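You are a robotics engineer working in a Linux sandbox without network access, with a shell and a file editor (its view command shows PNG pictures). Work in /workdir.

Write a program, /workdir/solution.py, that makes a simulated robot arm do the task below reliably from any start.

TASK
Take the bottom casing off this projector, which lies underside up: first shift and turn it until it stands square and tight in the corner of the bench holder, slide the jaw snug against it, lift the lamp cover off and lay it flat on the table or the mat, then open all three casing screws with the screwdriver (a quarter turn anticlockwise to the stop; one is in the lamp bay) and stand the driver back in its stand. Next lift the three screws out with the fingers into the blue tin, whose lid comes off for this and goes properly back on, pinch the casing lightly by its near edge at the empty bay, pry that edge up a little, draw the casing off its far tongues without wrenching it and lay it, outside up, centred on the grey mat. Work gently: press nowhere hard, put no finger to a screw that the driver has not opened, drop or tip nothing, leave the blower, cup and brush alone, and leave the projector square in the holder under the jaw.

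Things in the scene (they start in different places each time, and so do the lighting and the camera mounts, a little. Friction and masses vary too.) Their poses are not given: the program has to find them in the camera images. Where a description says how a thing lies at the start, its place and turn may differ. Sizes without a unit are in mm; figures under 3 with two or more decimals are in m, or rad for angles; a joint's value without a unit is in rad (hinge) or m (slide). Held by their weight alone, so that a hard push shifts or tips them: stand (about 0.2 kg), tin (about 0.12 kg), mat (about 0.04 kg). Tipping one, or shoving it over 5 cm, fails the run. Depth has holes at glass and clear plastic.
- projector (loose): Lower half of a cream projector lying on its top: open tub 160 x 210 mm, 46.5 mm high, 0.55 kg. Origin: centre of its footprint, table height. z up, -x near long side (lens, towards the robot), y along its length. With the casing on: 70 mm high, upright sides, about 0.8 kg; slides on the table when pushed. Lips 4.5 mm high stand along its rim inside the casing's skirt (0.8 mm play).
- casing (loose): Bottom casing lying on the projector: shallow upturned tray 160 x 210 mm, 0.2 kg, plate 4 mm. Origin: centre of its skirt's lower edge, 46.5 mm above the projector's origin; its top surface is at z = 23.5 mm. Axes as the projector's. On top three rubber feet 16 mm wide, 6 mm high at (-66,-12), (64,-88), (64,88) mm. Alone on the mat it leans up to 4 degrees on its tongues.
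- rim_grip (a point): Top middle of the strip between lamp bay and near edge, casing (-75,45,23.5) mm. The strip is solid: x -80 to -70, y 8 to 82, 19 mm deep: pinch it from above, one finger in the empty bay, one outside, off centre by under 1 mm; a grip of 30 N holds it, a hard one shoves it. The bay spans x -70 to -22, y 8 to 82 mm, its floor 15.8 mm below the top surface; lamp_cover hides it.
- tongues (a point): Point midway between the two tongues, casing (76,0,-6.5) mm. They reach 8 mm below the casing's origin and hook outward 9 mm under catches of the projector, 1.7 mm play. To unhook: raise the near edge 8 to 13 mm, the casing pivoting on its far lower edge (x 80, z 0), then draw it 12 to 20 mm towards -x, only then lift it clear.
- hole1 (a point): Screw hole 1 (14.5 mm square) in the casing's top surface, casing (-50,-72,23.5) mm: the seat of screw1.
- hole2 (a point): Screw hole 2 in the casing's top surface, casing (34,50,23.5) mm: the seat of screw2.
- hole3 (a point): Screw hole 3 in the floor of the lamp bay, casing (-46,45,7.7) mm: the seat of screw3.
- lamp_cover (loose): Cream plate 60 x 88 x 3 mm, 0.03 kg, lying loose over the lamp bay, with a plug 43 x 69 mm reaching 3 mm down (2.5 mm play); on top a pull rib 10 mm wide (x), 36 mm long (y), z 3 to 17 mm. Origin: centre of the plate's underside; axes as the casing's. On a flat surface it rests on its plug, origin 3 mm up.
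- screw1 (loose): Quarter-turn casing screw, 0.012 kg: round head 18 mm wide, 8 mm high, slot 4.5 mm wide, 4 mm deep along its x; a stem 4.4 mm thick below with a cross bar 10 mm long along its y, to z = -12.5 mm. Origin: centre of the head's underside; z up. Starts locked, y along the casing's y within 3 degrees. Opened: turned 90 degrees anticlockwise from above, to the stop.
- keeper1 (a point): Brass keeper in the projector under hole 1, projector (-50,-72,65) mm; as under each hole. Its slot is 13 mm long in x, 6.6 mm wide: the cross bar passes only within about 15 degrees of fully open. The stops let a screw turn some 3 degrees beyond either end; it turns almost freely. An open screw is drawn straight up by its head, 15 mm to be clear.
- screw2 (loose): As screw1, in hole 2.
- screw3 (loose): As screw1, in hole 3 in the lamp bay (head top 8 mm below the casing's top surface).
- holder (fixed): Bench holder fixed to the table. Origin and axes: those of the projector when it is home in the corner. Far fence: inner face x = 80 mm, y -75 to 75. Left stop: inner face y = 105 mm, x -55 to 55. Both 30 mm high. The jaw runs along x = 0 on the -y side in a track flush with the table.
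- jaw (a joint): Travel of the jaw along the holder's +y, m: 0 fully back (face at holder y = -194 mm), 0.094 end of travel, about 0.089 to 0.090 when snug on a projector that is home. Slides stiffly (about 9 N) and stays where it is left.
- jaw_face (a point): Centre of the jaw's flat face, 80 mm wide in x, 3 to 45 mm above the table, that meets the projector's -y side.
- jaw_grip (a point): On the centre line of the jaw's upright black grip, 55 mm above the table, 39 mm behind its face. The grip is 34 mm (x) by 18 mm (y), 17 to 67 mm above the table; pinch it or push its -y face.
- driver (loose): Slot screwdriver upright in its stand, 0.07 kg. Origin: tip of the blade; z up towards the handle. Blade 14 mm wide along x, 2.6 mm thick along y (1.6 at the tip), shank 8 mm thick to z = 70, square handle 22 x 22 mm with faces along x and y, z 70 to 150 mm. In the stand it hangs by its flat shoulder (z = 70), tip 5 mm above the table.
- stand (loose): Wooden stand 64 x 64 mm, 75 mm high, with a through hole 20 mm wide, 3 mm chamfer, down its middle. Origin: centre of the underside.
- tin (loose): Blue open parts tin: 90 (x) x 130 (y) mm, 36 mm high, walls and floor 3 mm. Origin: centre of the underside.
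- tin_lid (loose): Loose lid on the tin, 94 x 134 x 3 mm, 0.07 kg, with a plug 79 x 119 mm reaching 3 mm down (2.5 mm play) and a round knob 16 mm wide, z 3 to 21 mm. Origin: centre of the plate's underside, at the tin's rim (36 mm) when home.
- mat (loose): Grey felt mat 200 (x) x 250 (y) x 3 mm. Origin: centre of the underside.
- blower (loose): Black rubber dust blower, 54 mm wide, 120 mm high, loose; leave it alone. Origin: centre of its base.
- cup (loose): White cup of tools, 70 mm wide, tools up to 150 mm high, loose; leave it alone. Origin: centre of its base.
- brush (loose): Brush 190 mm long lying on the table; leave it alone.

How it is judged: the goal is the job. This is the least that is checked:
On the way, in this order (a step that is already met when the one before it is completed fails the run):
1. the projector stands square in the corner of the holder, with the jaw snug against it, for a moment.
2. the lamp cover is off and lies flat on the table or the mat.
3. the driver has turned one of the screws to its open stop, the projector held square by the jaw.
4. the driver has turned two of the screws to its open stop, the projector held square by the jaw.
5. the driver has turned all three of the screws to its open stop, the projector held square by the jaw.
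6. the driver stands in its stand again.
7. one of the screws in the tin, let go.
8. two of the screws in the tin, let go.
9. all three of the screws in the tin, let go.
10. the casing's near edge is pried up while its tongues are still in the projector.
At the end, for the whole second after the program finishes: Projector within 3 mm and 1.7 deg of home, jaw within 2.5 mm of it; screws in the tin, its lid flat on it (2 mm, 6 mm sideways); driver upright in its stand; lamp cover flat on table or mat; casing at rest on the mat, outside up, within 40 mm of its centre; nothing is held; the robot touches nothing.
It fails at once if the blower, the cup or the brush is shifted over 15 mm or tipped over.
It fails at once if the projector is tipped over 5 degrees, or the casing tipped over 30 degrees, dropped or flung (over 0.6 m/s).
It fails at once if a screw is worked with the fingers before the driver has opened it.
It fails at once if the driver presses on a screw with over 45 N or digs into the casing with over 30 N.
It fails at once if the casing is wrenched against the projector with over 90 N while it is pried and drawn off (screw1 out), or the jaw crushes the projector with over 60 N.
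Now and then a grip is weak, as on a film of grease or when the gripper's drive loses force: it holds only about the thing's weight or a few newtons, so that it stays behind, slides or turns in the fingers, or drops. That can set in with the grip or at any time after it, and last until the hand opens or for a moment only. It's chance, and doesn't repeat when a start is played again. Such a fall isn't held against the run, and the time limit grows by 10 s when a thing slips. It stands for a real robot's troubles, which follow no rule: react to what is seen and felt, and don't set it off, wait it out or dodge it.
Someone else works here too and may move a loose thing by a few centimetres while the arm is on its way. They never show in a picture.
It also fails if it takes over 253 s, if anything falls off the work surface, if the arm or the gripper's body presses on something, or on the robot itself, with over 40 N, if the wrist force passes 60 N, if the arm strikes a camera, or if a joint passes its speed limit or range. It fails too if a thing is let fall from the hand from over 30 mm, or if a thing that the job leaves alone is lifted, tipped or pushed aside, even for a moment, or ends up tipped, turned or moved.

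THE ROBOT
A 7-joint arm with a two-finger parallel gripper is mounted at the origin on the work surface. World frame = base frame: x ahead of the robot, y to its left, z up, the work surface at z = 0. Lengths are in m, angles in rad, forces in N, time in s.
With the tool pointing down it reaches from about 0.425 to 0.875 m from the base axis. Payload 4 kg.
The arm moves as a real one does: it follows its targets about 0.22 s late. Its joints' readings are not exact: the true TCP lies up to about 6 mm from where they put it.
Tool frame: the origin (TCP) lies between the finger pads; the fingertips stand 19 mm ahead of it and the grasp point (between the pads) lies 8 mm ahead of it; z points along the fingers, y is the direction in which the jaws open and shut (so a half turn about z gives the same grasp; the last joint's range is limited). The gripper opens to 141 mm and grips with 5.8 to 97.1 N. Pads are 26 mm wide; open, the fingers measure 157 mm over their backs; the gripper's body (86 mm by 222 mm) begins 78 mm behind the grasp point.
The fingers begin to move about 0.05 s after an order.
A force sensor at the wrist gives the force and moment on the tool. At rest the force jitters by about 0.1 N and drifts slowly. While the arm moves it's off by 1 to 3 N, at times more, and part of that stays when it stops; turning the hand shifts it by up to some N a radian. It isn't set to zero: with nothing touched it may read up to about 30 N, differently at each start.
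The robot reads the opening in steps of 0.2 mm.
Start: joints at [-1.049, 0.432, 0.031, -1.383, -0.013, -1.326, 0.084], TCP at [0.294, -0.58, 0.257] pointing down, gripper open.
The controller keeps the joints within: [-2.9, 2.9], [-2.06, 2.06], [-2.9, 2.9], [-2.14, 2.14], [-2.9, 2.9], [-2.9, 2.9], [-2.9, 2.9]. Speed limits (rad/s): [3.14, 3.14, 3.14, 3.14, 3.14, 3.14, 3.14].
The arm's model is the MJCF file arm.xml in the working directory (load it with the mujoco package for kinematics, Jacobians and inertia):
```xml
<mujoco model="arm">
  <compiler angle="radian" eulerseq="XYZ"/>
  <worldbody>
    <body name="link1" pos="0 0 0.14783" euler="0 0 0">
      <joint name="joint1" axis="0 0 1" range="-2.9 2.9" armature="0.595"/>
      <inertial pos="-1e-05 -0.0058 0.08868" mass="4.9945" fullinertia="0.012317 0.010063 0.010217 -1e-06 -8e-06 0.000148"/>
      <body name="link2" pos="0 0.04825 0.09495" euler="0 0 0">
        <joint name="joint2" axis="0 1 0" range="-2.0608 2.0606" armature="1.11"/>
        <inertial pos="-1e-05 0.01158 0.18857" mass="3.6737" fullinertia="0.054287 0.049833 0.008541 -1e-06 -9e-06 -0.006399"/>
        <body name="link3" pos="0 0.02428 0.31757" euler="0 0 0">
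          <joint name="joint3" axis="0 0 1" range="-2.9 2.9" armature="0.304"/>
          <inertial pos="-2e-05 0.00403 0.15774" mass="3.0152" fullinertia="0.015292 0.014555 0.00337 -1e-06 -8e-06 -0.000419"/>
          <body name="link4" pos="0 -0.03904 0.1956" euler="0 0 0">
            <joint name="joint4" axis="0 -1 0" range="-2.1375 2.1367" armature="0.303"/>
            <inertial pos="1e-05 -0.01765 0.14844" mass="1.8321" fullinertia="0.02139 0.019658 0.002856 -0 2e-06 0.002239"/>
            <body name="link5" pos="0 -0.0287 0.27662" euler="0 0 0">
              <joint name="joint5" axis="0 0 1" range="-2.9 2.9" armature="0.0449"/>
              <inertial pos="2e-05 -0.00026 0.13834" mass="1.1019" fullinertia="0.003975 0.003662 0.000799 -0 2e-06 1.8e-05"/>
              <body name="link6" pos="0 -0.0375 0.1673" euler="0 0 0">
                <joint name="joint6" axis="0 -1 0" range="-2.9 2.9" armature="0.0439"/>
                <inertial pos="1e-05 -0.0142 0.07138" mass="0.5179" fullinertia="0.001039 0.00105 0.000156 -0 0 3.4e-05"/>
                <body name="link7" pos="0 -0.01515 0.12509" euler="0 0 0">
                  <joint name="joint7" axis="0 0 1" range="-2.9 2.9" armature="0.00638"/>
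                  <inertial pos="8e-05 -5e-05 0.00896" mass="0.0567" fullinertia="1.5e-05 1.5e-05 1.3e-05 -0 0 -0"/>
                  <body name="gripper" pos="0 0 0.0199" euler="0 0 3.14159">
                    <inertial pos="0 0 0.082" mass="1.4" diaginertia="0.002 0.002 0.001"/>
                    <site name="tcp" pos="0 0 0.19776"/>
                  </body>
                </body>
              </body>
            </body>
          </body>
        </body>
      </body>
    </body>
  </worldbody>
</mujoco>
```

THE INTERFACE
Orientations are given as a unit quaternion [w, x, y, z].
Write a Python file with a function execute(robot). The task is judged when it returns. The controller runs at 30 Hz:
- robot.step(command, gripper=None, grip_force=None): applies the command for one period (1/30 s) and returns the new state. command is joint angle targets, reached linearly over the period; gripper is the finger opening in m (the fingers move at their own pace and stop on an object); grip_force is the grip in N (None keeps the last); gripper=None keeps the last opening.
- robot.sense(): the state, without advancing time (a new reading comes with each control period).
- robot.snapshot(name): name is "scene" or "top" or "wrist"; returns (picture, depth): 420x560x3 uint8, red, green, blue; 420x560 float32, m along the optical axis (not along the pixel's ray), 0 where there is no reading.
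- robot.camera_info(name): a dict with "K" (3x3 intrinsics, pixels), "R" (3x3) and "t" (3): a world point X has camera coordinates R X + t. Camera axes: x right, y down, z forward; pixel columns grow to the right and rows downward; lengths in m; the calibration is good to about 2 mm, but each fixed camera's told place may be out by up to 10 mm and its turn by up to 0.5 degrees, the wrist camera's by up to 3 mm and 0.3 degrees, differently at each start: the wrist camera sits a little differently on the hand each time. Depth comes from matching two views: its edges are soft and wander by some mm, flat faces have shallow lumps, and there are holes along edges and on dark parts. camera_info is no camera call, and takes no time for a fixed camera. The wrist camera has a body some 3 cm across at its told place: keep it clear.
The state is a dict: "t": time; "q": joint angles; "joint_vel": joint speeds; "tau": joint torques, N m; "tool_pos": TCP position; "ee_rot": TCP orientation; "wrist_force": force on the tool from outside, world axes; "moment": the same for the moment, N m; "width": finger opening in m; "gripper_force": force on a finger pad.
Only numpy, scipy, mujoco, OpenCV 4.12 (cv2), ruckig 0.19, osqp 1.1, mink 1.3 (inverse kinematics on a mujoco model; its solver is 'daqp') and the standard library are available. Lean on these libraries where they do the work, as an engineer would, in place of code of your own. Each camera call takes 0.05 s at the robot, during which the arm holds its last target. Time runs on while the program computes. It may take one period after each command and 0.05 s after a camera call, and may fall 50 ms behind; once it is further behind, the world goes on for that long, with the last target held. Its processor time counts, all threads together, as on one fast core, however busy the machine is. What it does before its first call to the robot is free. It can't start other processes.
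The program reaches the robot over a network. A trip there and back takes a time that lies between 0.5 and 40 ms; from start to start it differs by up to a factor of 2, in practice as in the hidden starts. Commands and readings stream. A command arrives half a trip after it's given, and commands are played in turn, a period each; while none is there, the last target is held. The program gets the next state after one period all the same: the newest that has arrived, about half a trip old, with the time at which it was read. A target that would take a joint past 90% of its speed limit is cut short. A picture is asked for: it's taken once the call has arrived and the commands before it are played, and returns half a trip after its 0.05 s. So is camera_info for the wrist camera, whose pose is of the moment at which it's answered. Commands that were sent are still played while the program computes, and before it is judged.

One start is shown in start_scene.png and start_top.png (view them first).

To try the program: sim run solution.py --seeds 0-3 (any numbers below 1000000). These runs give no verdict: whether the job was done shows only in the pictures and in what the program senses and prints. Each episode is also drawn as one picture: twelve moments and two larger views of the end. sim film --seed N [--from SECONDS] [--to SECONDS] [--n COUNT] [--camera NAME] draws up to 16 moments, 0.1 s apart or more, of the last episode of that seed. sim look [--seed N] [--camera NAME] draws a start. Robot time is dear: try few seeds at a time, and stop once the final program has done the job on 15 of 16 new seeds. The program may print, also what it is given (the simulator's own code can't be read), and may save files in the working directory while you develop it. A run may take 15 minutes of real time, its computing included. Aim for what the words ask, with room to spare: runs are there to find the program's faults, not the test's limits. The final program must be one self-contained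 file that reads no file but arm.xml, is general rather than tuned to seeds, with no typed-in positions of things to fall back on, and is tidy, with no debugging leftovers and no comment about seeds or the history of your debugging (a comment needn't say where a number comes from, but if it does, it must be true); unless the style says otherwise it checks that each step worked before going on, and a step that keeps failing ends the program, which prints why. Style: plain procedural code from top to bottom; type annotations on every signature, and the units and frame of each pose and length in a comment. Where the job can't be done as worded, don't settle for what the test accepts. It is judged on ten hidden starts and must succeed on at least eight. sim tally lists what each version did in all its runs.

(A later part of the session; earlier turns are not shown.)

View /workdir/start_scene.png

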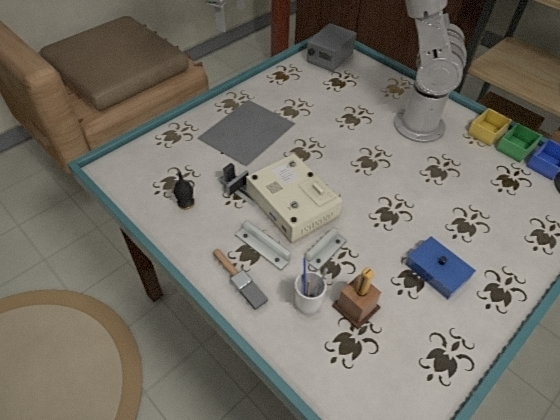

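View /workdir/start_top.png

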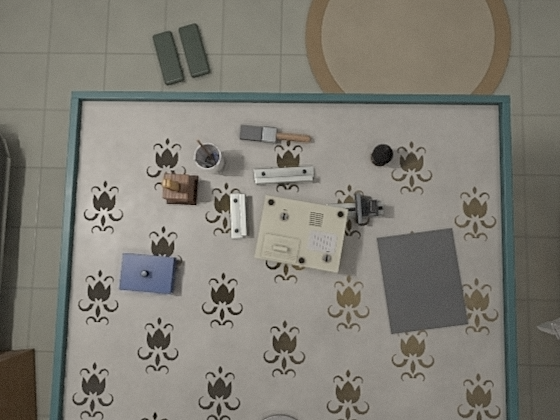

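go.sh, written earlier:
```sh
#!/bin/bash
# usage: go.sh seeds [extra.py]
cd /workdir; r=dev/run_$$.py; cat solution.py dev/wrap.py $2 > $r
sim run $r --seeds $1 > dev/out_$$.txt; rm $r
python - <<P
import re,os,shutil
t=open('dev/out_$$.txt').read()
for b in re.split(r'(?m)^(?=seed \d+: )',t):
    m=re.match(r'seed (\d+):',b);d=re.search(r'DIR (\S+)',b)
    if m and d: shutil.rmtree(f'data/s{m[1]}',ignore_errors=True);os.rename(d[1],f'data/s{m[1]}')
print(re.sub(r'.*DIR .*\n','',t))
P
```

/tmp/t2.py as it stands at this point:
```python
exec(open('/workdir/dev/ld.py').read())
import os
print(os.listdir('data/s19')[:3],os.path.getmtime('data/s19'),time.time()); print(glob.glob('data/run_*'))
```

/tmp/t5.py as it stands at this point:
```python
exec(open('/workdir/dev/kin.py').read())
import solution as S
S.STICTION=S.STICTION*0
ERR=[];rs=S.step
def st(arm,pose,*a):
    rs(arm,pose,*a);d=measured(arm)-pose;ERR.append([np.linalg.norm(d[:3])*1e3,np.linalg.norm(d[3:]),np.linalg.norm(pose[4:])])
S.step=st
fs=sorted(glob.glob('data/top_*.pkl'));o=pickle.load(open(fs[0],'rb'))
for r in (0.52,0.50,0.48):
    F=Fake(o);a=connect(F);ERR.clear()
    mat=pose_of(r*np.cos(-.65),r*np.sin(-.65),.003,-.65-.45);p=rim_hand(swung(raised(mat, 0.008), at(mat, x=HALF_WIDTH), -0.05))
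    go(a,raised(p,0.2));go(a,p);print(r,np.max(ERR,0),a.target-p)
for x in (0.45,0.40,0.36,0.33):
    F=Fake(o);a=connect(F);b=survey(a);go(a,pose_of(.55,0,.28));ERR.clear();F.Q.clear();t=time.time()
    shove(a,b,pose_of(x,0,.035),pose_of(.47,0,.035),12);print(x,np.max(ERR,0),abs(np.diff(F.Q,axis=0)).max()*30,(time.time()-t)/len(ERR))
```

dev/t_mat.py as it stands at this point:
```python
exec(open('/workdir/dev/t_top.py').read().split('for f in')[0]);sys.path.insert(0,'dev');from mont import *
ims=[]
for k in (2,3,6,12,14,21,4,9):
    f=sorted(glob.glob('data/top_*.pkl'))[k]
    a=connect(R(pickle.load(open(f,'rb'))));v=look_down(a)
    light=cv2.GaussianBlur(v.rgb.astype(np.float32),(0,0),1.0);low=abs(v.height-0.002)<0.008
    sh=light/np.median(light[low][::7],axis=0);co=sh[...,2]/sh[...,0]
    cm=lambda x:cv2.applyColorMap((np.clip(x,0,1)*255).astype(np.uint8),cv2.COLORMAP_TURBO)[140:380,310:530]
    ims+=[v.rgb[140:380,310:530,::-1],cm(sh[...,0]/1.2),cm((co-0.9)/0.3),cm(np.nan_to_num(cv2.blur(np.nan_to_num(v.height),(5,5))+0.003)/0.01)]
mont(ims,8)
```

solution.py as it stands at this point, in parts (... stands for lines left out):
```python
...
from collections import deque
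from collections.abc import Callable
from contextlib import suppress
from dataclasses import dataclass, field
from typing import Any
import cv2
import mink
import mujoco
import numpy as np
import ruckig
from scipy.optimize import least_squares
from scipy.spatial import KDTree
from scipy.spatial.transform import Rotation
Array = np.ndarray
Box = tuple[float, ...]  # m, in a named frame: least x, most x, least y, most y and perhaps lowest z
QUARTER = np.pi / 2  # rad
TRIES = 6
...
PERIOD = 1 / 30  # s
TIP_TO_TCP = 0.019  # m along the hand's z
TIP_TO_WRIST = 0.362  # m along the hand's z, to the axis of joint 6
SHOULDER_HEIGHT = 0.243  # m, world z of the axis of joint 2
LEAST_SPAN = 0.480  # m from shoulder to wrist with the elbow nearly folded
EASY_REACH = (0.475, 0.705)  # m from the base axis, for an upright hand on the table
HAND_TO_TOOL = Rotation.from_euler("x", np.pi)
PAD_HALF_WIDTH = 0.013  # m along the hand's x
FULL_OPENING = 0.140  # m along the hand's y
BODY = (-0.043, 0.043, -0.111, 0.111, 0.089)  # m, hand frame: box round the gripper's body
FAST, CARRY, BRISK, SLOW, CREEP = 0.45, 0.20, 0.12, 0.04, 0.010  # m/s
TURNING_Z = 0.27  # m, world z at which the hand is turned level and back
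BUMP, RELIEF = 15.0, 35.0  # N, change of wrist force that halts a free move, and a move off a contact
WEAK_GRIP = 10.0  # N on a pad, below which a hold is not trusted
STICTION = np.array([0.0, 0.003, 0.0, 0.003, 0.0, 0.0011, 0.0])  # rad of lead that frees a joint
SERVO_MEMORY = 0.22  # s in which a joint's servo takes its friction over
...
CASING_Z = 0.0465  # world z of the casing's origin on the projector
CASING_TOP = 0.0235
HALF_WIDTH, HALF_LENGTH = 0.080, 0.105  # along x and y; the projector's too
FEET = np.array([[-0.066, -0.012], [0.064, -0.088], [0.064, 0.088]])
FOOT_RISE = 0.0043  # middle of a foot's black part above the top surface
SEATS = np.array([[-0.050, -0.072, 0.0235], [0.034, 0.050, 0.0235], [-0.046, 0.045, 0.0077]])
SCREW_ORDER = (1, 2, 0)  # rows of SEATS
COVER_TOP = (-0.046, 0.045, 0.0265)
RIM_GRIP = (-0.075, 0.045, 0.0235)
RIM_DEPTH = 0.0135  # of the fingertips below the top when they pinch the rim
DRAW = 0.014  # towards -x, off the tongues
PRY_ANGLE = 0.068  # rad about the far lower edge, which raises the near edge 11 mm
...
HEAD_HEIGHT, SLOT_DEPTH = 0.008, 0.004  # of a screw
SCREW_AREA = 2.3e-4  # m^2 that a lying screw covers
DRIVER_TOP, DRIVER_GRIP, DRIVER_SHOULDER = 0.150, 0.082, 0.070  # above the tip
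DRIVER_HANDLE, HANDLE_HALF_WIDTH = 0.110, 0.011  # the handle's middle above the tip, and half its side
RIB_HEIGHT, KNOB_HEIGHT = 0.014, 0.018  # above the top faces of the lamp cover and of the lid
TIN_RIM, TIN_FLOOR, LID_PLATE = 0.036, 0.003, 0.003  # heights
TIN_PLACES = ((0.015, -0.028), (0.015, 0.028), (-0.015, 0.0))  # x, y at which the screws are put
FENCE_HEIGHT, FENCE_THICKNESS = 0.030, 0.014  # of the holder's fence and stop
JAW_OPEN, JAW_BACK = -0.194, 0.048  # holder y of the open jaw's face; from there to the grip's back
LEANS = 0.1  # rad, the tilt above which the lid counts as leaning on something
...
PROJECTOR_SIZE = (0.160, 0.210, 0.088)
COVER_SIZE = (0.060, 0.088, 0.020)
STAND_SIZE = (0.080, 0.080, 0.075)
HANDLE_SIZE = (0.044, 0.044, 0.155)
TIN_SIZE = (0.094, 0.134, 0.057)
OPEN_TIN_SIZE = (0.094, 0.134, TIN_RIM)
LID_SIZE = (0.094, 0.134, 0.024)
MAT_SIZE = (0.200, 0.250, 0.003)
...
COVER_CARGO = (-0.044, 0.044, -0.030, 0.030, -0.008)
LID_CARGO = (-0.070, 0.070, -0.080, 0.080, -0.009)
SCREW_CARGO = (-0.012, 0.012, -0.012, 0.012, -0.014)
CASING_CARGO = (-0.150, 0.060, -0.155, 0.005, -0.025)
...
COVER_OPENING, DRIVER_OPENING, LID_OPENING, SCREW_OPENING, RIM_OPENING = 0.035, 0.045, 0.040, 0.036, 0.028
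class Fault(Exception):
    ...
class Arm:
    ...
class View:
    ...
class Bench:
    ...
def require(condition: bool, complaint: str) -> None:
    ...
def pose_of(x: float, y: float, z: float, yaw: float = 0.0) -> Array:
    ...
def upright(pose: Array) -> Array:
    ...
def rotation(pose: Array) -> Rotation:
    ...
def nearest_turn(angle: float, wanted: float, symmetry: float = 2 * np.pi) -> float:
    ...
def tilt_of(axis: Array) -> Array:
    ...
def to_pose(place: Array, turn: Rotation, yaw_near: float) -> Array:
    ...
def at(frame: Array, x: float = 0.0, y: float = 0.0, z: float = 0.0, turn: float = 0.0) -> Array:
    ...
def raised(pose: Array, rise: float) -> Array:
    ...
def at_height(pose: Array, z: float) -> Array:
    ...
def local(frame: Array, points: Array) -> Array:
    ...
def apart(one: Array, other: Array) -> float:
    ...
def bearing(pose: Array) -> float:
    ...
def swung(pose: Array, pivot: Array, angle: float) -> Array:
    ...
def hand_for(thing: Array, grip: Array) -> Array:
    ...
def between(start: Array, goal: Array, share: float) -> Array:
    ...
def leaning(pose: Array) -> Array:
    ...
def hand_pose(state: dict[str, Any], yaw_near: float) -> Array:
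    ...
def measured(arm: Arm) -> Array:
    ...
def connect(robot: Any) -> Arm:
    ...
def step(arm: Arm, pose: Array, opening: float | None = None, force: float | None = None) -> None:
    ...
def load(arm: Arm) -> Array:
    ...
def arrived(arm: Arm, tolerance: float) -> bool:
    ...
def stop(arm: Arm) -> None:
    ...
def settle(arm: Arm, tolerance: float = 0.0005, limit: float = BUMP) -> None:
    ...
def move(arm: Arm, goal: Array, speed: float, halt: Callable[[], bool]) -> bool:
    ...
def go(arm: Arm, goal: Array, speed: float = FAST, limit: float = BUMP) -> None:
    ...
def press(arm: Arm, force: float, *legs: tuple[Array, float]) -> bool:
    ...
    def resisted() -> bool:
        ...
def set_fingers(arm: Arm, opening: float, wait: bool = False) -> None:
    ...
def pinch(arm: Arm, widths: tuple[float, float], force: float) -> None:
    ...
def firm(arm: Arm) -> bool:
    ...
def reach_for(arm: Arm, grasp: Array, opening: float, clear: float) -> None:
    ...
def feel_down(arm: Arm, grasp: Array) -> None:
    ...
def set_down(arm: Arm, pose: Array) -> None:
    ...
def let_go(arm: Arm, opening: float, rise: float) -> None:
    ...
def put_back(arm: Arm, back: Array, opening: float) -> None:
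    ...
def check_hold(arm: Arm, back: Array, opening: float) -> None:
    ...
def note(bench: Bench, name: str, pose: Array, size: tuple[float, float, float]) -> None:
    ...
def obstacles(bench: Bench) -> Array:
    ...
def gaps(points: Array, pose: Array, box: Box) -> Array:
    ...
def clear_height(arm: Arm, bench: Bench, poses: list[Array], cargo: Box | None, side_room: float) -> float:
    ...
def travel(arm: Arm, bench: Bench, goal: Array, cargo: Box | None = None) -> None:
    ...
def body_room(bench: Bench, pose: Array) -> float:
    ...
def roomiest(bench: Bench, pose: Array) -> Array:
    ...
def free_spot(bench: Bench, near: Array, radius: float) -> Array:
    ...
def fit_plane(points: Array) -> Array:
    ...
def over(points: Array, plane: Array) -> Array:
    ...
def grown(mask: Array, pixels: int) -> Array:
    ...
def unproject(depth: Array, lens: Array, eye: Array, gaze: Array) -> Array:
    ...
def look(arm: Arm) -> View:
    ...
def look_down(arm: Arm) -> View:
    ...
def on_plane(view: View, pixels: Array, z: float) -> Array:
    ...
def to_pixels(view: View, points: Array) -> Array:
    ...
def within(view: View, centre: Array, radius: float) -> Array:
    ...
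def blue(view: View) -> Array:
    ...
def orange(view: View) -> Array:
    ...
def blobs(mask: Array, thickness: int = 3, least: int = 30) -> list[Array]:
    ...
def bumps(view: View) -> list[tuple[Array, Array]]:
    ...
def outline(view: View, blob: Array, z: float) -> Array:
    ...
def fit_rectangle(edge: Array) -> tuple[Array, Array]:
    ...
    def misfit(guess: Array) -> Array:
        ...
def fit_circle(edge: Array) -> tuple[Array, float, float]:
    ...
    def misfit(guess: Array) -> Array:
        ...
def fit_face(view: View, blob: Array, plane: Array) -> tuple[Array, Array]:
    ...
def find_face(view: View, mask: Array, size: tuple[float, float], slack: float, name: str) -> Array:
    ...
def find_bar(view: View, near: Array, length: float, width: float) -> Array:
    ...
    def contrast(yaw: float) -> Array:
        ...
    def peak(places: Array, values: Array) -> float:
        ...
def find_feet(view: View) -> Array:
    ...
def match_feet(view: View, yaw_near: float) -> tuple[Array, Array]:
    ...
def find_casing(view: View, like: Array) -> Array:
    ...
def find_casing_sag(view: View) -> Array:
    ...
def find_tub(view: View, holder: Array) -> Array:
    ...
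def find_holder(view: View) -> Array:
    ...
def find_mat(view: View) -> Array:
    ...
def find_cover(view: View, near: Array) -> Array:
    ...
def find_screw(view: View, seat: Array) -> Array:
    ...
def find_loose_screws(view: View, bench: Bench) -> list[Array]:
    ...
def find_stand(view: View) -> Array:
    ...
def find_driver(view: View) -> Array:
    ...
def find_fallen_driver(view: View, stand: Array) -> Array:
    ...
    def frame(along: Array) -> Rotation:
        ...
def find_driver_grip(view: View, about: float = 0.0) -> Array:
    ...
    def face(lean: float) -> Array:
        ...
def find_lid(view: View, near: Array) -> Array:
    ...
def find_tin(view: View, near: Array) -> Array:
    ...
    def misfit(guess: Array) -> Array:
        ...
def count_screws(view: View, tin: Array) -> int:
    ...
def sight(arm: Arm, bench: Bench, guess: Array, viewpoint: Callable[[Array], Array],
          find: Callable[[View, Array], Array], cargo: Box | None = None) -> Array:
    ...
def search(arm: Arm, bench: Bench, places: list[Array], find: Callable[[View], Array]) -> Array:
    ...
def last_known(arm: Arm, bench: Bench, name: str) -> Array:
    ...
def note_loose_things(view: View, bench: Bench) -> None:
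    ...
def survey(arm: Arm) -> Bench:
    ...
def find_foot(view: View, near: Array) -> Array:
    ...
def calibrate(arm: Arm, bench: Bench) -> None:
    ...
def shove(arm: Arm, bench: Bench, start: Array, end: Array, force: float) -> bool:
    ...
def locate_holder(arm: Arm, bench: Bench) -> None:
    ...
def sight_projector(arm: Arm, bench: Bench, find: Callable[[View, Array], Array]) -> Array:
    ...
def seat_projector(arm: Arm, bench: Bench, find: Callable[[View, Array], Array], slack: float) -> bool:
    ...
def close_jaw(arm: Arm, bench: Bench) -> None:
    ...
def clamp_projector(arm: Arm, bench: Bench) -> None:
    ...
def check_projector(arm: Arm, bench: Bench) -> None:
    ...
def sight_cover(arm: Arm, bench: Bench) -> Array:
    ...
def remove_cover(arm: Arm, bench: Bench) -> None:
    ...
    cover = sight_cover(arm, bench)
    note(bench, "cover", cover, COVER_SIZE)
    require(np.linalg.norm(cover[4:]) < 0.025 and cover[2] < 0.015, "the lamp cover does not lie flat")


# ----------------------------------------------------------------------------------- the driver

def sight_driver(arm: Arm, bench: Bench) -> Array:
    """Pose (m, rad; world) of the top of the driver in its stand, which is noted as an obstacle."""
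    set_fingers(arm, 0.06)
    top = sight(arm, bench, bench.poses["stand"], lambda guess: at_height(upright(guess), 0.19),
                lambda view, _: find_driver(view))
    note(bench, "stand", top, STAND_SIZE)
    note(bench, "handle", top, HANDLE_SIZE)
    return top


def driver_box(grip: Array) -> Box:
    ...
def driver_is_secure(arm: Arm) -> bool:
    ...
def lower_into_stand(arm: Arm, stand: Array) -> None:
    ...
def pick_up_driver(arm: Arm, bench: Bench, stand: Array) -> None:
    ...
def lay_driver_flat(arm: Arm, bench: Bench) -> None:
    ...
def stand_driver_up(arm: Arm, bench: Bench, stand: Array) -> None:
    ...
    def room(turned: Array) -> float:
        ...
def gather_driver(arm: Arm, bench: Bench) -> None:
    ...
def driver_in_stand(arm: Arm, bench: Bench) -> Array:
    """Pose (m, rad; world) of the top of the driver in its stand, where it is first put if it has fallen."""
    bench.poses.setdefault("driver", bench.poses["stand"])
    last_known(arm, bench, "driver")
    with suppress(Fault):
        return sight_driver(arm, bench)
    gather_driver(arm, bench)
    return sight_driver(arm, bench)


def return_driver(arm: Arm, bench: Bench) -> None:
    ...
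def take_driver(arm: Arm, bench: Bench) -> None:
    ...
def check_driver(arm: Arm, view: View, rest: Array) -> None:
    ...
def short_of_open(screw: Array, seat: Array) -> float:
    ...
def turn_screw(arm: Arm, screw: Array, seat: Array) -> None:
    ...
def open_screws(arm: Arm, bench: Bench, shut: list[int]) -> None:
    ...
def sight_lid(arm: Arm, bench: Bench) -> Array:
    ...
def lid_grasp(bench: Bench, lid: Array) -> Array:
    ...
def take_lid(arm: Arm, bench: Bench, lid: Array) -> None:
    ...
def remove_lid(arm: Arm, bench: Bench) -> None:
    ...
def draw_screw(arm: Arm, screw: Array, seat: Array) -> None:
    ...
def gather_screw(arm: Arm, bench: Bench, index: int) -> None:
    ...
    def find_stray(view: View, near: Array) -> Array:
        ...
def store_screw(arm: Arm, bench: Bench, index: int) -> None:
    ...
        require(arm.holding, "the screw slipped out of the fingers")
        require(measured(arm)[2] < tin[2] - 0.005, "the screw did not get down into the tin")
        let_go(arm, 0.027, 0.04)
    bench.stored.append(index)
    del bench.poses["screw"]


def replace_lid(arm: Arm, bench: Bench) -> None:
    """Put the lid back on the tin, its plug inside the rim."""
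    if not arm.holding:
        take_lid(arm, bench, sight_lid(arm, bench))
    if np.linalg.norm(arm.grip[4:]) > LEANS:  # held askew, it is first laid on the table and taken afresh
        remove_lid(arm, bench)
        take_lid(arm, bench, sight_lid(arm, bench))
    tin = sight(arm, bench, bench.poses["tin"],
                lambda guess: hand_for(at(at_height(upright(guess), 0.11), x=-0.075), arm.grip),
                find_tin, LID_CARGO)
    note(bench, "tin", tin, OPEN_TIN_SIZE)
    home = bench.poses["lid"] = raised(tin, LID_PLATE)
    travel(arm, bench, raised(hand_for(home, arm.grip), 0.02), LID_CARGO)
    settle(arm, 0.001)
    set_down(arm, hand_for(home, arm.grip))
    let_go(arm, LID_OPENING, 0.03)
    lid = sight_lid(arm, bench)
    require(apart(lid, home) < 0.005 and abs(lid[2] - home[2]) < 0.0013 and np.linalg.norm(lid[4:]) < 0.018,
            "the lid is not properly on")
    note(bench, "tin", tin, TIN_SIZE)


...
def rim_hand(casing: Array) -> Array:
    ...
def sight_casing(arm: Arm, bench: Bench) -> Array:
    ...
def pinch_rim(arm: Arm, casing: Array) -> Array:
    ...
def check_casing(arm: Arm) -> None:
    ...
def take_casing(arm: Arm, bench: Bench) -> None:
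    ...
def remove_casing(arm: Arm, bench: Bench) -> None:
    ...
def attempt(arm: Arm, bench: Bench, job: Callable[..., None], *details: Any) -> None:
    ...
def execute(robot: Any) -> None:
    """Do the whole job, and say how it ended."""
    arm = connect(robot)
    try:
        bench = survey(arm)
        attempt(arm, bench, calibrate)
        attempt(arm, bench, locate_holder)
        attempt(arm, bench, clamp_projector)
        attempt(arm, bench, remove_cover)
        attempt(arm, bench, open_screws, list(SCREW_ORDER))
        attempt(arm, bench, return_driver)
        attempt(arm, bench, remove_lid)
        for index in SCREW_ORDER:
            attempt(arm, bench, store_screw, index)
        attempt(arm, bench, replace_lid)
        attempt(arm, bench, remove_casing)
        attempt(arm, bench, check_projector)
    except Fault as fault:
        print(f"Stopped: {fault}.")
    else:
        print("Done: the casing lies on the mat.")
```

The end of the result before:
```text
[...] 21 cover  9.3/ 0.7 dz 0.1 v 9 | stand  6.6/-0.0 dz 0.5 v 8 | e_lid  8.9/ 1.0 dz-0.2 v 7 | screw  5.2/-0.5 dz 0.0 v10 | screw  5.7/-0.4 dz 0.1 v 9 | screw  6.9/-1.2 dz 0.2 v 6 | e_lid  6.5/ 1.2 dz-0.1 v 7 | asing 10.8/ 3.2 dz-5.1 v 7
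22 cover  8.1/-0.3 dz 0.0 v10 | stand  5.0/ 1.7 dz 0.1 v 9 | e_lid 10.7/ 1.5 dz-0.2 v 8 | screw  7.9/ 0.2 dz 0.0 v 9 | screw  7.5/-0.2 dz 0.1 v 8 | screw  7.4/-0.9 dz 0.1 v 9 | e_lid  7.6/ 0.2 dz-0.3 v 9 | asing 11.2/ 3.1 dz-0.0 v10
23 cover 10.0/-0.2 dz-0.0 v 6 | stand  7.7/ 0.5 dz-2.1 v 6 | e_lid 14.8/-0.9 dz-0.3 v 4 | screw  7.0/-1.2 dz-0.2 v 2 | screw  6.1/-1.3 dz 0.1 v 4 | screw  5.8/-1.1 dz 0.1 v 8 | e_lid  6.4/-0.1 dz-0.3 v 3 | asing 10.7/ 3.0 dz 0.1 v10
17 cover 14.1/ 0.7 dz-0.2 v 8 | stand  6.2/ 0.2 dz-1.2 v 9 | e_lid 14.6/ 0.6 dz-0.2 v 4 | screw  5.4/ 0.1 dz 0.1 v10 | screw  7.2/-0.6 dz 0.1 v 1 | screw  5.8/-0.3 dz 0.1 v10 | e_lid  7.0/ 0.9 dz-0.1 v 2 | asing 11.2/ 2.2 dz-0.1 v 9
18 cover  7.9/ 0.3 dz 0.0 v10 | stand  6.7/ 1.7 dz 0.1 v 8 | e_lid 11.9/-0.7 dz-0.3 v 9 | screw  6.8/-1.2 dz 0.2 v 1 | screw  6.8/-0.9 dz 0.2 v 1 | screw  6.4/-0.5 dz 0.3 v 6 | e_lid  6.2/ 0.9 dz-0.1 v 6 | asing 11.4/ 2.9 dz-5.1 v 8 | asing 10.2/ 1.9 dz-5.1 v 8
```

```bash
cd /workdir && cat > dev/x3.py <<'E'
def open_screws(arm,bench,shut): raise SystemError('enough')
E
dev/go.sh 1000 dev/x3.py | grep -v Traceback; cat > /tmp/t2.py <<'E'
exec(open('/workdir/dev/ld.py').read())
L,V=ld(1000);trace(L,37,50)
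for v in V[-4:]:
    try: print(v.t,v.fn[:2],find_cover(v,v.hand))
    except Fault: pass
E
python /tmp/t2.py
```

View /workdir/pics/p.png

```text
seed 1000: ran (49.15 s, 0.41 s of it while the program computed)
  peaks (forces smoothed over 0.04 s; joint_speed as a share of its limit): {'wrist_N': 24.17, 'joint_speed': 0.73}; upsets: ['mat was moved 30 mm at 0.8 s']
  printed:
    [47.7] end
seed 1000 drawn, picture: /workdir/pics/film_71_1000.png
1 run

36.5333 ['sight_projector', 'seat_projector'] [ 0.5946  0.016   0.0731 -0.0422  0.001   0.0065]
38.7167 ['sight', 'sight_cover'] [ 0.5951  0.0185  0.073  -0.0313 -0.0037 -0.0016]
47.675 ['sight', 'sight_cover'] [ 0.585   0.3472  0.0061 -0.0335 -0.0041 -0.0007]
```

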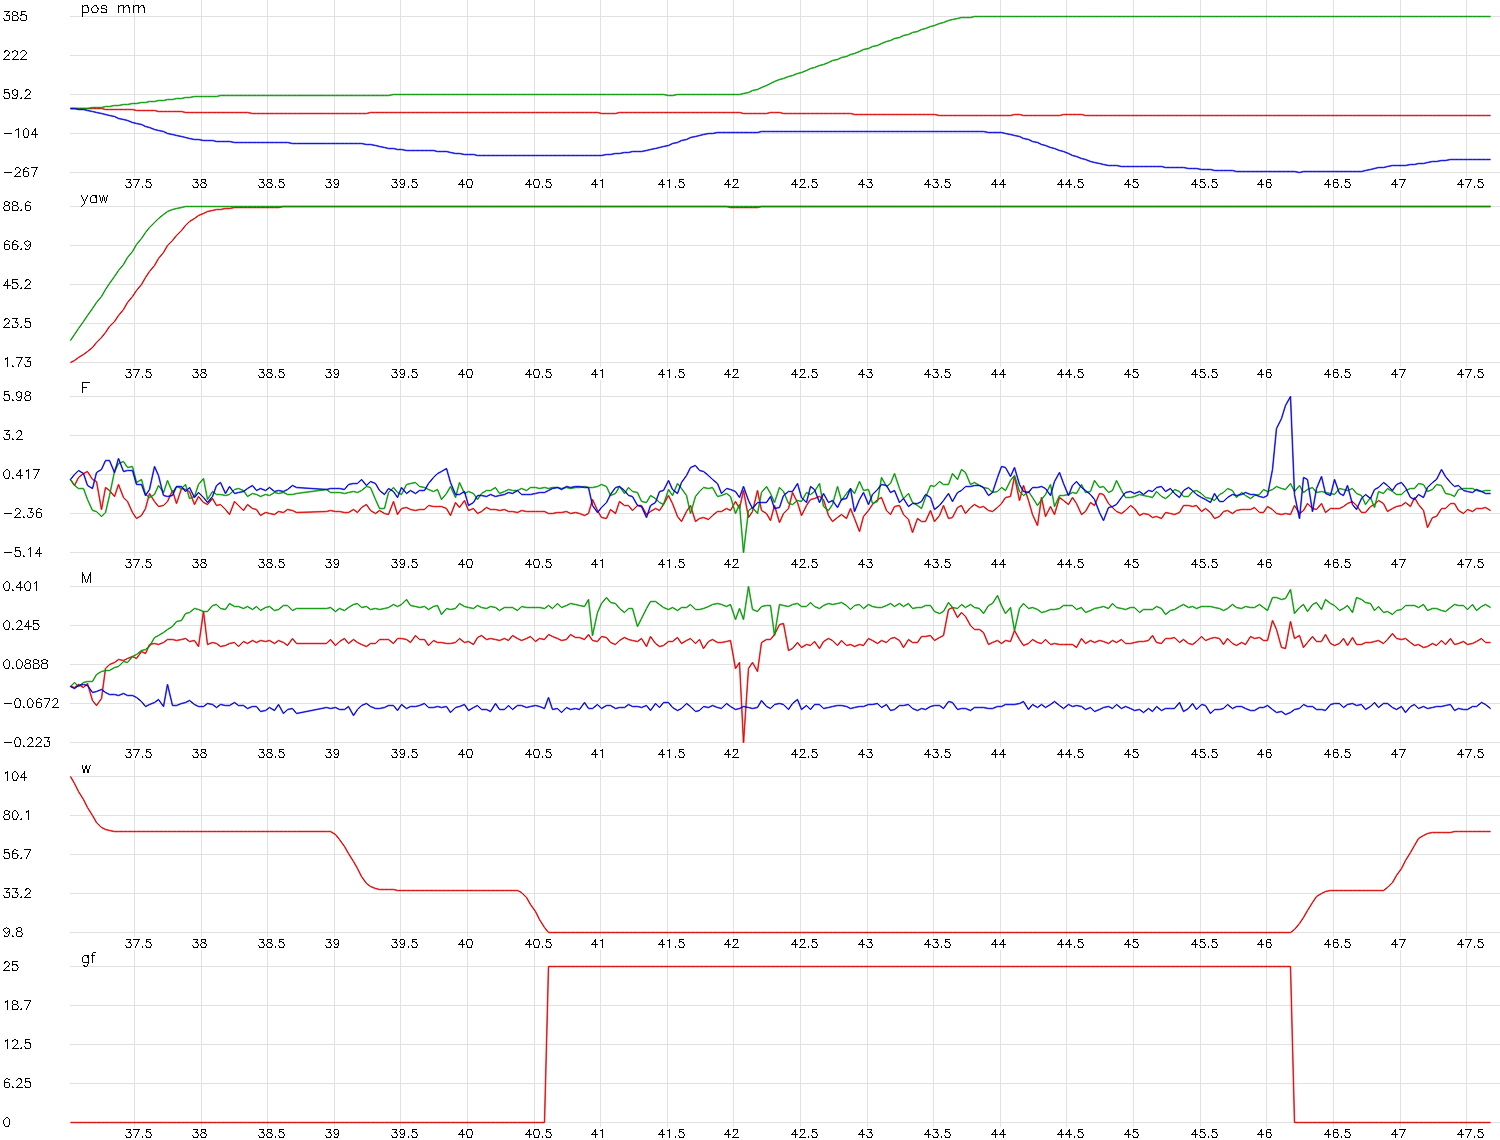

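```bash
cd /workdir && cmp solution.py dev/final_candidate1.py && sim run solution.py --seeds 1004-1007 && sim run solution.py --seeds 1008-1011
```

```text
seed 1004: ran (169.08 s, 0.42 s of it while the program computed)
  peaks (forces smoothed over 0.04 s; joint_speed as a share of its limit): {'wrist_N': 22.98, 'joint_speed': 0.73}; upsets: ['mat was moved 32 mm at 20.5 s']
  printed:
    Done: the casing lies on the mat.
seed 1005: ran (178.97 s, 0.36 s of it while the program computed)
  peaks (forces smoothed over 0.04 s; joint_speed as a share of its limit): {'wrist_N': 24.07, 'joint_speed': 0.73}
  printed:
    98 s, remove_lid: the grip is weak
    124 s, store_screw: the grip is weak
    Done: the casing lies on the mat.
seed 1006: ran (174.47 s, 0.45 s of it while the program computed)
  peaks (forces smoothed over 0.04 s; joint_speed as a share of its limit): {'wrist_N': 23.56, 'joint_speed': 0.73}; upsets: ['mat was moved 27 mm at 20.9 s']
  printed:
    Done: the casing lies on the mat.
seed 1007: ran (168.69 s, 0.47 s of it while the program computed)
  peaks (forces smoothed over 0.04 s; joint_speed as a share of its limit): {'wrist_N': 22.18, 'joint_speed': 0.73}; upsets: ['mat was moved 19 mm at 0.9 s']
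  printed:
    Done: the casing lies on the mat.
seed 1004 drawn, picture: /workdir/pics/film_75_1004.png
seed 1005 drawn, picture: /workdir/pics/film_75_1005.png
seed 1006 drawn, picture: /workdir/pics/film_75_1006.png
seed 1007 drawn, picture: /workdir/pics/film_75_1007.png
4 run
seed 1008: ran (169.22 s, 0.28 s of it while the program computed)
  peaks (forces smoothed over 0.04 s; joint_speed as a share of its limit): {'wrist_N': 24.46, 'joint_speed': 0.73}; upsets: ['mat was moved 19 mm at 1.0 s']
  printed:
    Done: the casing lies on the mat.
seed 1009: ran (1.38 s)
  peaks (forces smoothed over 0.04 s; joint_speed as a share of its limit): {'wrist_N': 0.04, 'joint_speed': 0.0}
  printed:
    Stopped: the tin is not to be seen.
seed 1010: ran (182.54 s, 0.47 s of it while the program computed)
  peaks (forces smoothed over 0.04 s; joint_speed as a share of its limit): {'wrist_N': 24.69, 'joint_speed': 0.73}
  printed:
    124 s, store_screw: the grip is weak
    Done: the casing lies on the mat.
seed 1011: ran (174.81 s, 0.23 s of it while the program computed)
  peaks (forces smoothed over 0.04 s; joint_speed as a share of its limit): {'wrist_N': 21.83, 'joint_speed': 0.73}; upsets: ['mat was moved 32 mm at 22.2 s']
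  printed:
    132 s, store_screw: the grip is weak
    Done: the casing lies on the mat.
seed 1008 drawn, picture: /workdir/pics/film_79_1008.png
seed 1010 drawn, picture: /workdir/pics/film_79_1010.png
seed 1011 drawn, picture: /workdir/pics/film_79_1011.png
4 run
```

```bash
cd /workdir && mkdir -p data/tops && cat > dev/grab.py <<'E'
import pickle,time
def execute(robot):
    o=dict(s=robot.sense(),top=(robot.snapshot('top'),robot.camera_info('top')))
    pickle.dump(o,open(f'/workdir/data/tops/top_{time.time_ns()}.pkl','wb'))
E
sim run dev/grab.py --seeds 1009 | tail -1; sim run dev/grab.py --seeds 2000-2031 | tail -1
cat > /tmp/t7.py <<'E'
exec(open('/workdir/dev/kin.py').read())
ims=[]
for k,f in enumerate(sorted(glob.glob('data/tops/top_*.pkl'))+sorted(glob.glob('data/top_*.pkl'))):
    a=connect(Fake(pickle.load(open(f,'rb'))));v=look_down(a)
    m=blue(v)&(v.height>0.025);sz=[]
    for b in blobs(m)[:2]:
        e=outline(v,b,np.nanmedian(v.points[b,2]));sz.append(np.sort(cv2.minAreaRect(e[:,:2].astype(np.float32))[1])*1e3)
    top=blobs((abs(v.height-0.039)<0.005)&(v.points[...,1]>0.15)&(v.points[...,0]>0.3)&(v.points[...,1]<0.5),9)[0]
    c=v.rgb[top].astype(float);r=np.c_[c[:,2]/c[:,0],c[:,2]/c[:,1]]
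    try: survey(a);ok=''
    except Fault as e: ok=e;ims+=[v.rgb[...,::-1],m.astype(np.uint8)*255,hm(v)]
    print(k,*[x.round() for x in sz],np.median(c,0),np.percentile(r,5,axis=0).round(2),ok)
mont(ims,3)
E
python /tmp/t7.py
```

View /workdir/pics/m.png

```text
1 run
32 run
0 [ 30. 128.] [ 99. 104. 121.] [1.13 1.11] the tin is not to be seen
1 [ 88. 132.] [ 80.  89. 110.] [1.26 1.18] 
2 [ 92. 133.] [ 62.  75. 105.] [1.5  1.31] 
3 [ 92. 135.] [ 63.  74. 104.] [1.48 1.32] 
4 [ 93. 134.] [ 69.   82.  110.5] [1.4  1.25] 
5 [ 92. 134.] [51. 65. 94.] [1.65 1.37] 
6 [ 88. 130.] [ 85.  92. 115.] [1.23 1.17] the stand is not to be seen
7 [ 90. 129.] [66. 73. 94.] [1.3  1.21] 
8 [ 91. 133.] [60. 69. 92.] [1.42 1.27] 
9 [ 90. 132.] [ 68.  79. 102.] [1.35 1.22] 
10 [ 90. 132.] [ 75.  85. 108.] [1.36 1.23] 
11 [ 92. 135.] [ 68.  81. 110.] [1.43 1.27] 
12 [ 94. 135.] [54. 69. 98.] [1.57 1.32] 
13 [ 90. 134.] [49. 62. 88.] [1.59 1.33] 
14 [ 90. 132.] [ 67.  78. 106.] [1.42 1.28] 
15 [ 89. 129.] [68. 75. 97.] [1.32 1.24] 
16 [ 92. 131.] [53. 65. 89.] [1.47 1.29] 
17 [ 69. 127.] [ 78.  84. 101.] [1.19 1.14] the tin is not to be seen
18 [ 92. 134.] [47. 59. 86.] [1.62 1.38] 
19 [ 93. 135.] [ 75.  87. 118.] [1.39 1.27] 
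20 [ 92. 133.] [63. 73. 96.] [1.34 1.22] 
21 [ 92. 135.] [ 62.  76. 104.] [1.51 1.3 ] 
22 [ 89. 131.] [ 76.  84. 107.] [1.3  1.22] 
23 [ 91. 134.] [ 88. 100. 127.] [1.33 1.22] 
24 [ 93. 135.] [59. 71. 96.] [1.45 1.27] 
25 [ 93. 135.] [56. 69. 98.] [1.57 1.34] 
26 [ 88. 128.] [63. 70. 89.] [1.32 1.22] 
27 [ 92. 132.] [ 60.  74. 103.] [1.55 1.32] 
28 [ 89. 133.] [60. 68. 88.] [1.33 1.23] 
29 [ 89. 131.] [ 72.  81. 102.] [1.29 1.2 ] 
30 [ 92. 134.] [56. 66. 92.] [1.44 1.3 ] 
31 [ 92. 135.] [ 71.  84. 115.] [1.44 1.27] 
32 [ 91. 133.] [ 61.  74. 102.] [1.52 1.31] 
33 [ 84. 133.] [116. 124. 150.] [1.21 1.16] 
34 [ 92. 135.] [ 62.  77. 111.] [1.56 1.33] 
35 [ 94. 136.] [ 72.  88. 123.] [1.53 1.31] 
36 [ 90. 132.] [65. 72. 95.] [1.32 1.23] 
37 [ 93. 134.] [ 62.  80. 113.] [1.62 1.34] 
38 [ 90. 128.] [ 93. 100. 123.] [1.24 1.17] 
39 [ 91. 130.] [59. 67. 89.] [1.38 1.25] 
40 [ 93. 134.] [ 62.  75. 105.] [1.51 1.32] 
41 [ 86. 130.] [ 85.  95. 121.] [1.28 1.2 ] 
42 [ 91. 132.] [43. 53. 73.] [1.46 1.28] 
43 [ 93. 135.] [56. 69. 97.] [1.55 1.32] 
44 [ 91. 133.] [ 76.  85. 110.] [1.33 1.23] 
45 [ 91. 134.] [57. 68. 92.] [1.48 1.29] 
46 [ 83. 123.] [ 90.  96. 114.] [1.13 1.11] 
47 [ 92. 131.] [64. 72. 94.] [1.38 1.25] 
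48 [ 89. 130.] [70. 77. 97.] [1.29 1.2 ] 
49 [ 94. 134.] [ 57.  73. 107.] [1.68 1.39] 
50 [ 90. 129.] [ 74.  82. 104.] [1.29 1.2 ] 
51 [ 91. 132.] [56. 68. 94.] [1.46 1.29] 
52 [ 90. 131.] [66. 74. 95.] [1.33 1.24] 
53 [ 91. 132.] [43. 51. 71.] [1.5  1.32] 
54 [ 89. 129.] [ 72.  81. 104.] [1.3  1.21] 
55 [ 92. 134.] [ 60.  73. 102.] [1.48 1.3 ] 
56 [ 90. 131.] [ 72.  83. 110.] [1.42 1.27] 
/tmp/t7.py:9: RuntimeWarning: divide by zero encountered in divide
  c=v.rgb[top].astype(float);r=np.c_[c[:,2]/c[:,0],c[:,2]/c[:,1]]
```

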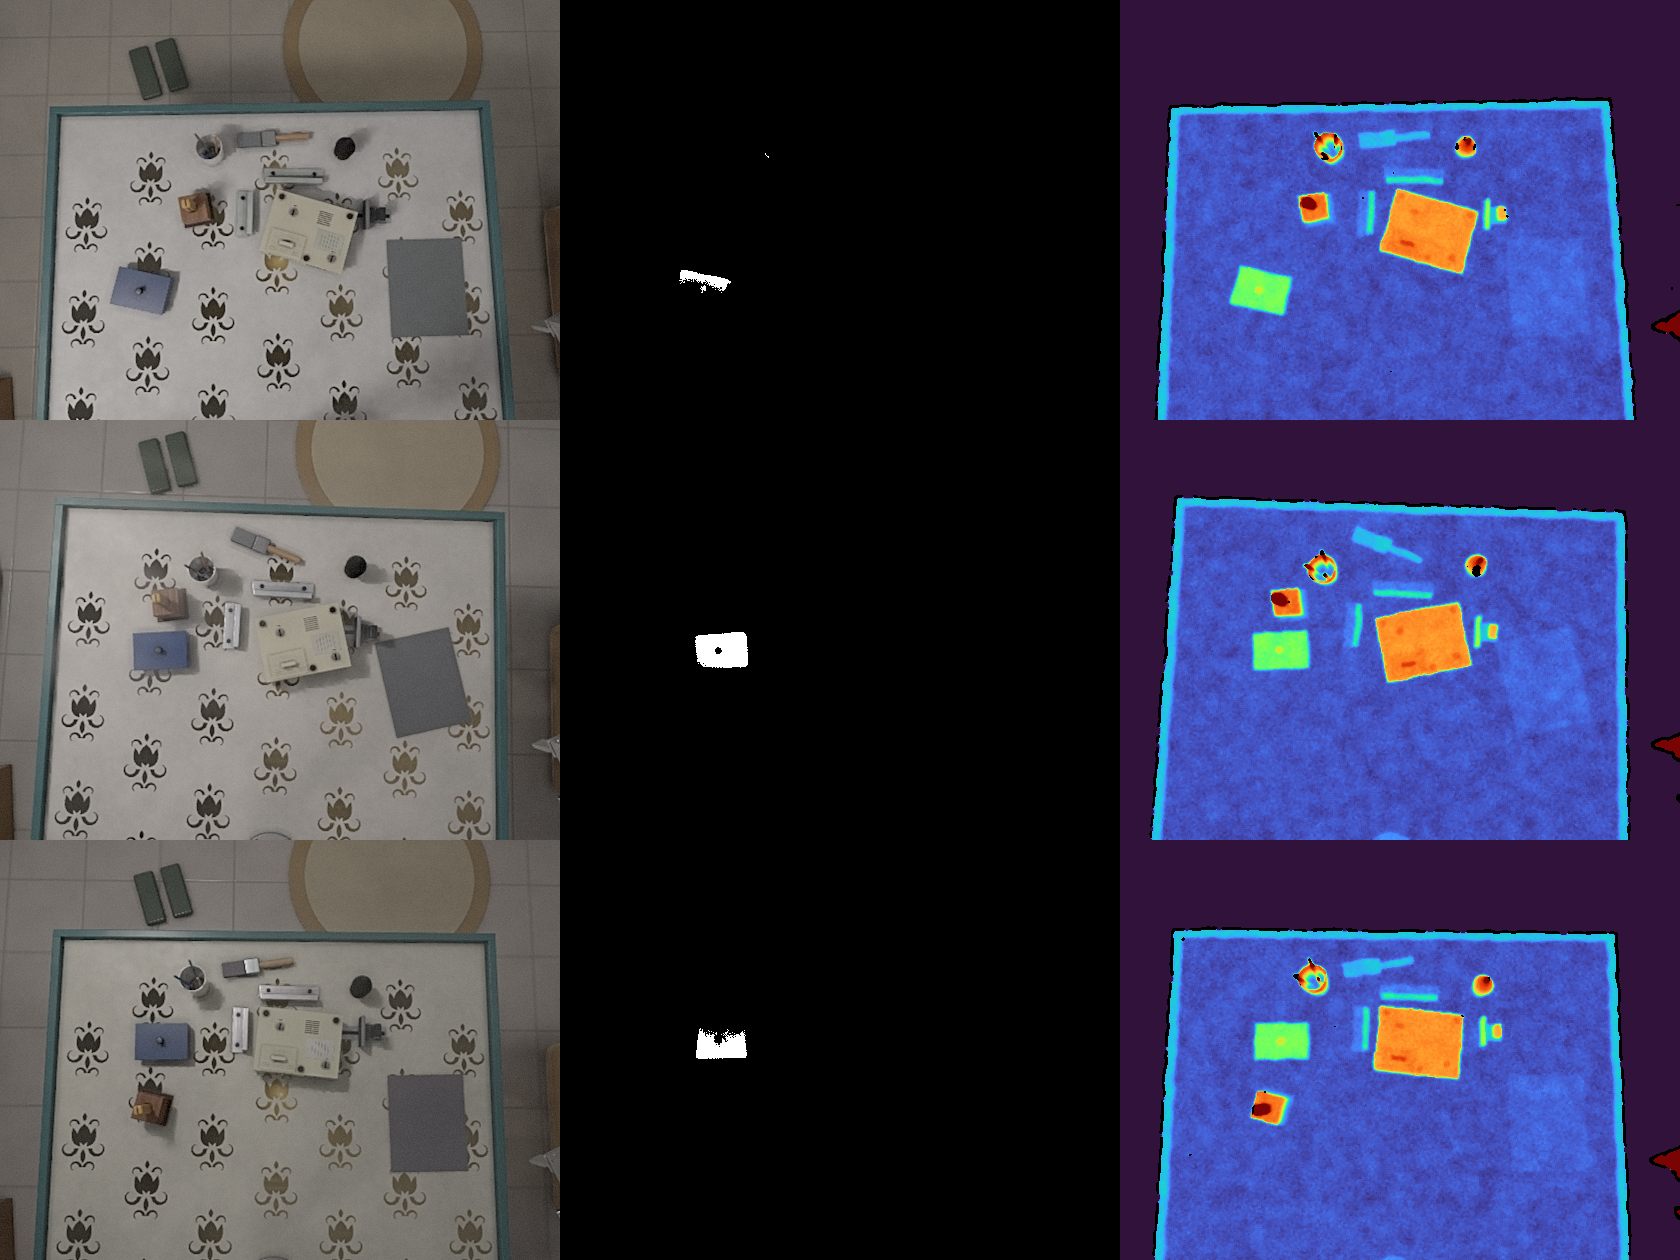

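```bash
cd /workdir && cat > /tmp/t8.py <<'E'
exec(open('/workdir/dev/ld.py').read())
np.set_printoptions(precision=2)
for s in (0,1,2,3,4,5,6,7,8,9,10,11,12,13,14,15,16,17,18,19,20,21,22,23):
    L,V=ld(s);lid=[];rim=[];hol=[];drv=[];tab=[];flo=[]
    for v in V:
        c=v.rgb.astype(float)+1;br=c[...,2]/c[...,0]
        try:
            if v.fn[:2]==['sight','sight_lid']:
                p=find_lid(v,v.hand);q=local(p,v.points);m=(abs(q[...,0])<.043)&(abs(q[...,1])<.063)&(abs(q[...,2])<.002)&(np.hypot(q[...,0],q[...,1])>.013);lid.append((blue(v)[m].mean(),np.percentile(br[m],3)))
                tab.append(np.median(br[abs(v.height)<.002]))
            if v.fn[0]=='sight' and v.fn[1] in('store_screw','replace_lid'):
                p=find_tin(v,v.hand);q=local(p,v.points);m=(abs(q[...,0])<.046)&(abs(q[...,1])<.066)&(abs(v.height-.033)<.005);rim.append((blue(v)[m].mean(),np.percentile(br[m],20)))
                o=(abs(v.height-.030)<.002)&~((abs(q[...,0])<.055)&(abs(q[...,1])<.075))
                if o.sum()>500: hol.append(np.percentile(br[o],90))
            if v.fn[:2]==['sight','sight_driver']:
                m=(abs(v.height-.155)<.003)&within(v,find_driver(v),.012);drv.append((orange(v)[m].mean(),np.median(1/br[m])))
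        except Fault: pass
    print(s,'lid',np.min(lid,0),'rim',np.min(rim,0),'holder %.2f table %.2f'%(max(hol,default=0),np.median(tab)),'drv',np.min(drv,0))
E
python /tmp/t8.py
```

```text
0 lid [0.95 1.22] rim [0.87 1.32] holder 0.00 table 0.95 drv [0.97 1.92]
1 lid [0.82 1.12] rim [0.89 1.34] holder 0.00 table 0.98 drv [0.9  1.82]
2 lid [1.   1.75] rim [0.91 1.49] holder 0.00 table 0.98 drv [0.98 1.93]
3 lid [1.   1.43] rim [0.92 1.5 ] holder 0.00 table 0.95 drv [0.97 2.04]
4 lid [1.   1.35] rim [0.91 1.38] holder 0.00 table 0.96 drv [0.95 1.9 ]
5 lid [1.   1.44] rim [0.93 1.4 ] holder 0.00 table 0.96 drv [0.98 1.98]
6 lid [0.82 1.13] rim [0.89 1.33] holder 0.99 table 0.97 drv [0.95 1.97]
7 lid [1.   1.57] rim [0.95 1.54] holder 0.00 table 0.97 drv [0.98 1.96]
8 lid [1.   1.74] rim [0.92 1.44] holder 0.00 table 0.95 drv [0.99 2.01]
9 lid [0.93 1.2 ] rim [0.87 1.28] holder 0.93 table 0.93 drv [0.95 1.84]
10 lid [0.89 1.2 ] rim [0.92 1.36] holder 0.97 table 0.93 drv [0.95 1.9 ]
11 lid [1.   1.59] rim [0.96 1.44] holder 1.00 table 0.96 drv [0.98 1.99]
12 lid [1.   1.54] rim [0.93 1.47] holder 0.00 table 0.98 drv [0.97 2.  ]
13 lid [1.   1.55] rim [0.9  1.37] holder 1.00 table 0.97 drv [0.91 1.86]
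14 lid [1.   1.59] rim [0.91 1.38] holder 1.01 table 0.97 drv [0.99 1.98]
15 lid [1.   1.45] rim [0.89 1.39] holder 0.00 table 0.99 drv [0.96 1.91]
16 lid [1.   1.49] rim [0.96 1.48] holder 1.01 table 0.98 drv [0.94 1.81]
17 lid [0.97 1.24] rim [0.88 1.31] holder 1.04 table 1.00 drv [0.97 1.93]
18 lid [0.86 1.15] rim [0.9  1.38] holder 1.01 table 0.92 drv [0.96 1.96]
19 lid [1.   1.53] rim [0.89 1.39] holder 1.05 table 0.96 drv [0.98 2.08]
20 lid [1.   1.58] rim [0.92 1.37] holder 0.00 table 0.94 drv [0.99 1.95]
21 lid [1.   1.48] rim [0.91 1.47] holder 0.95 table 0.93 drv [1.   2.12]
22 lid [1.   1.44] rim [0.93 1.51] holder 0.00 table 0.97 drv [0.99 1.97]
23 lid [1.  1.6] rim [0.93 1.48] holder 0.99 table 0.94 drv [0.99 2.12]
```

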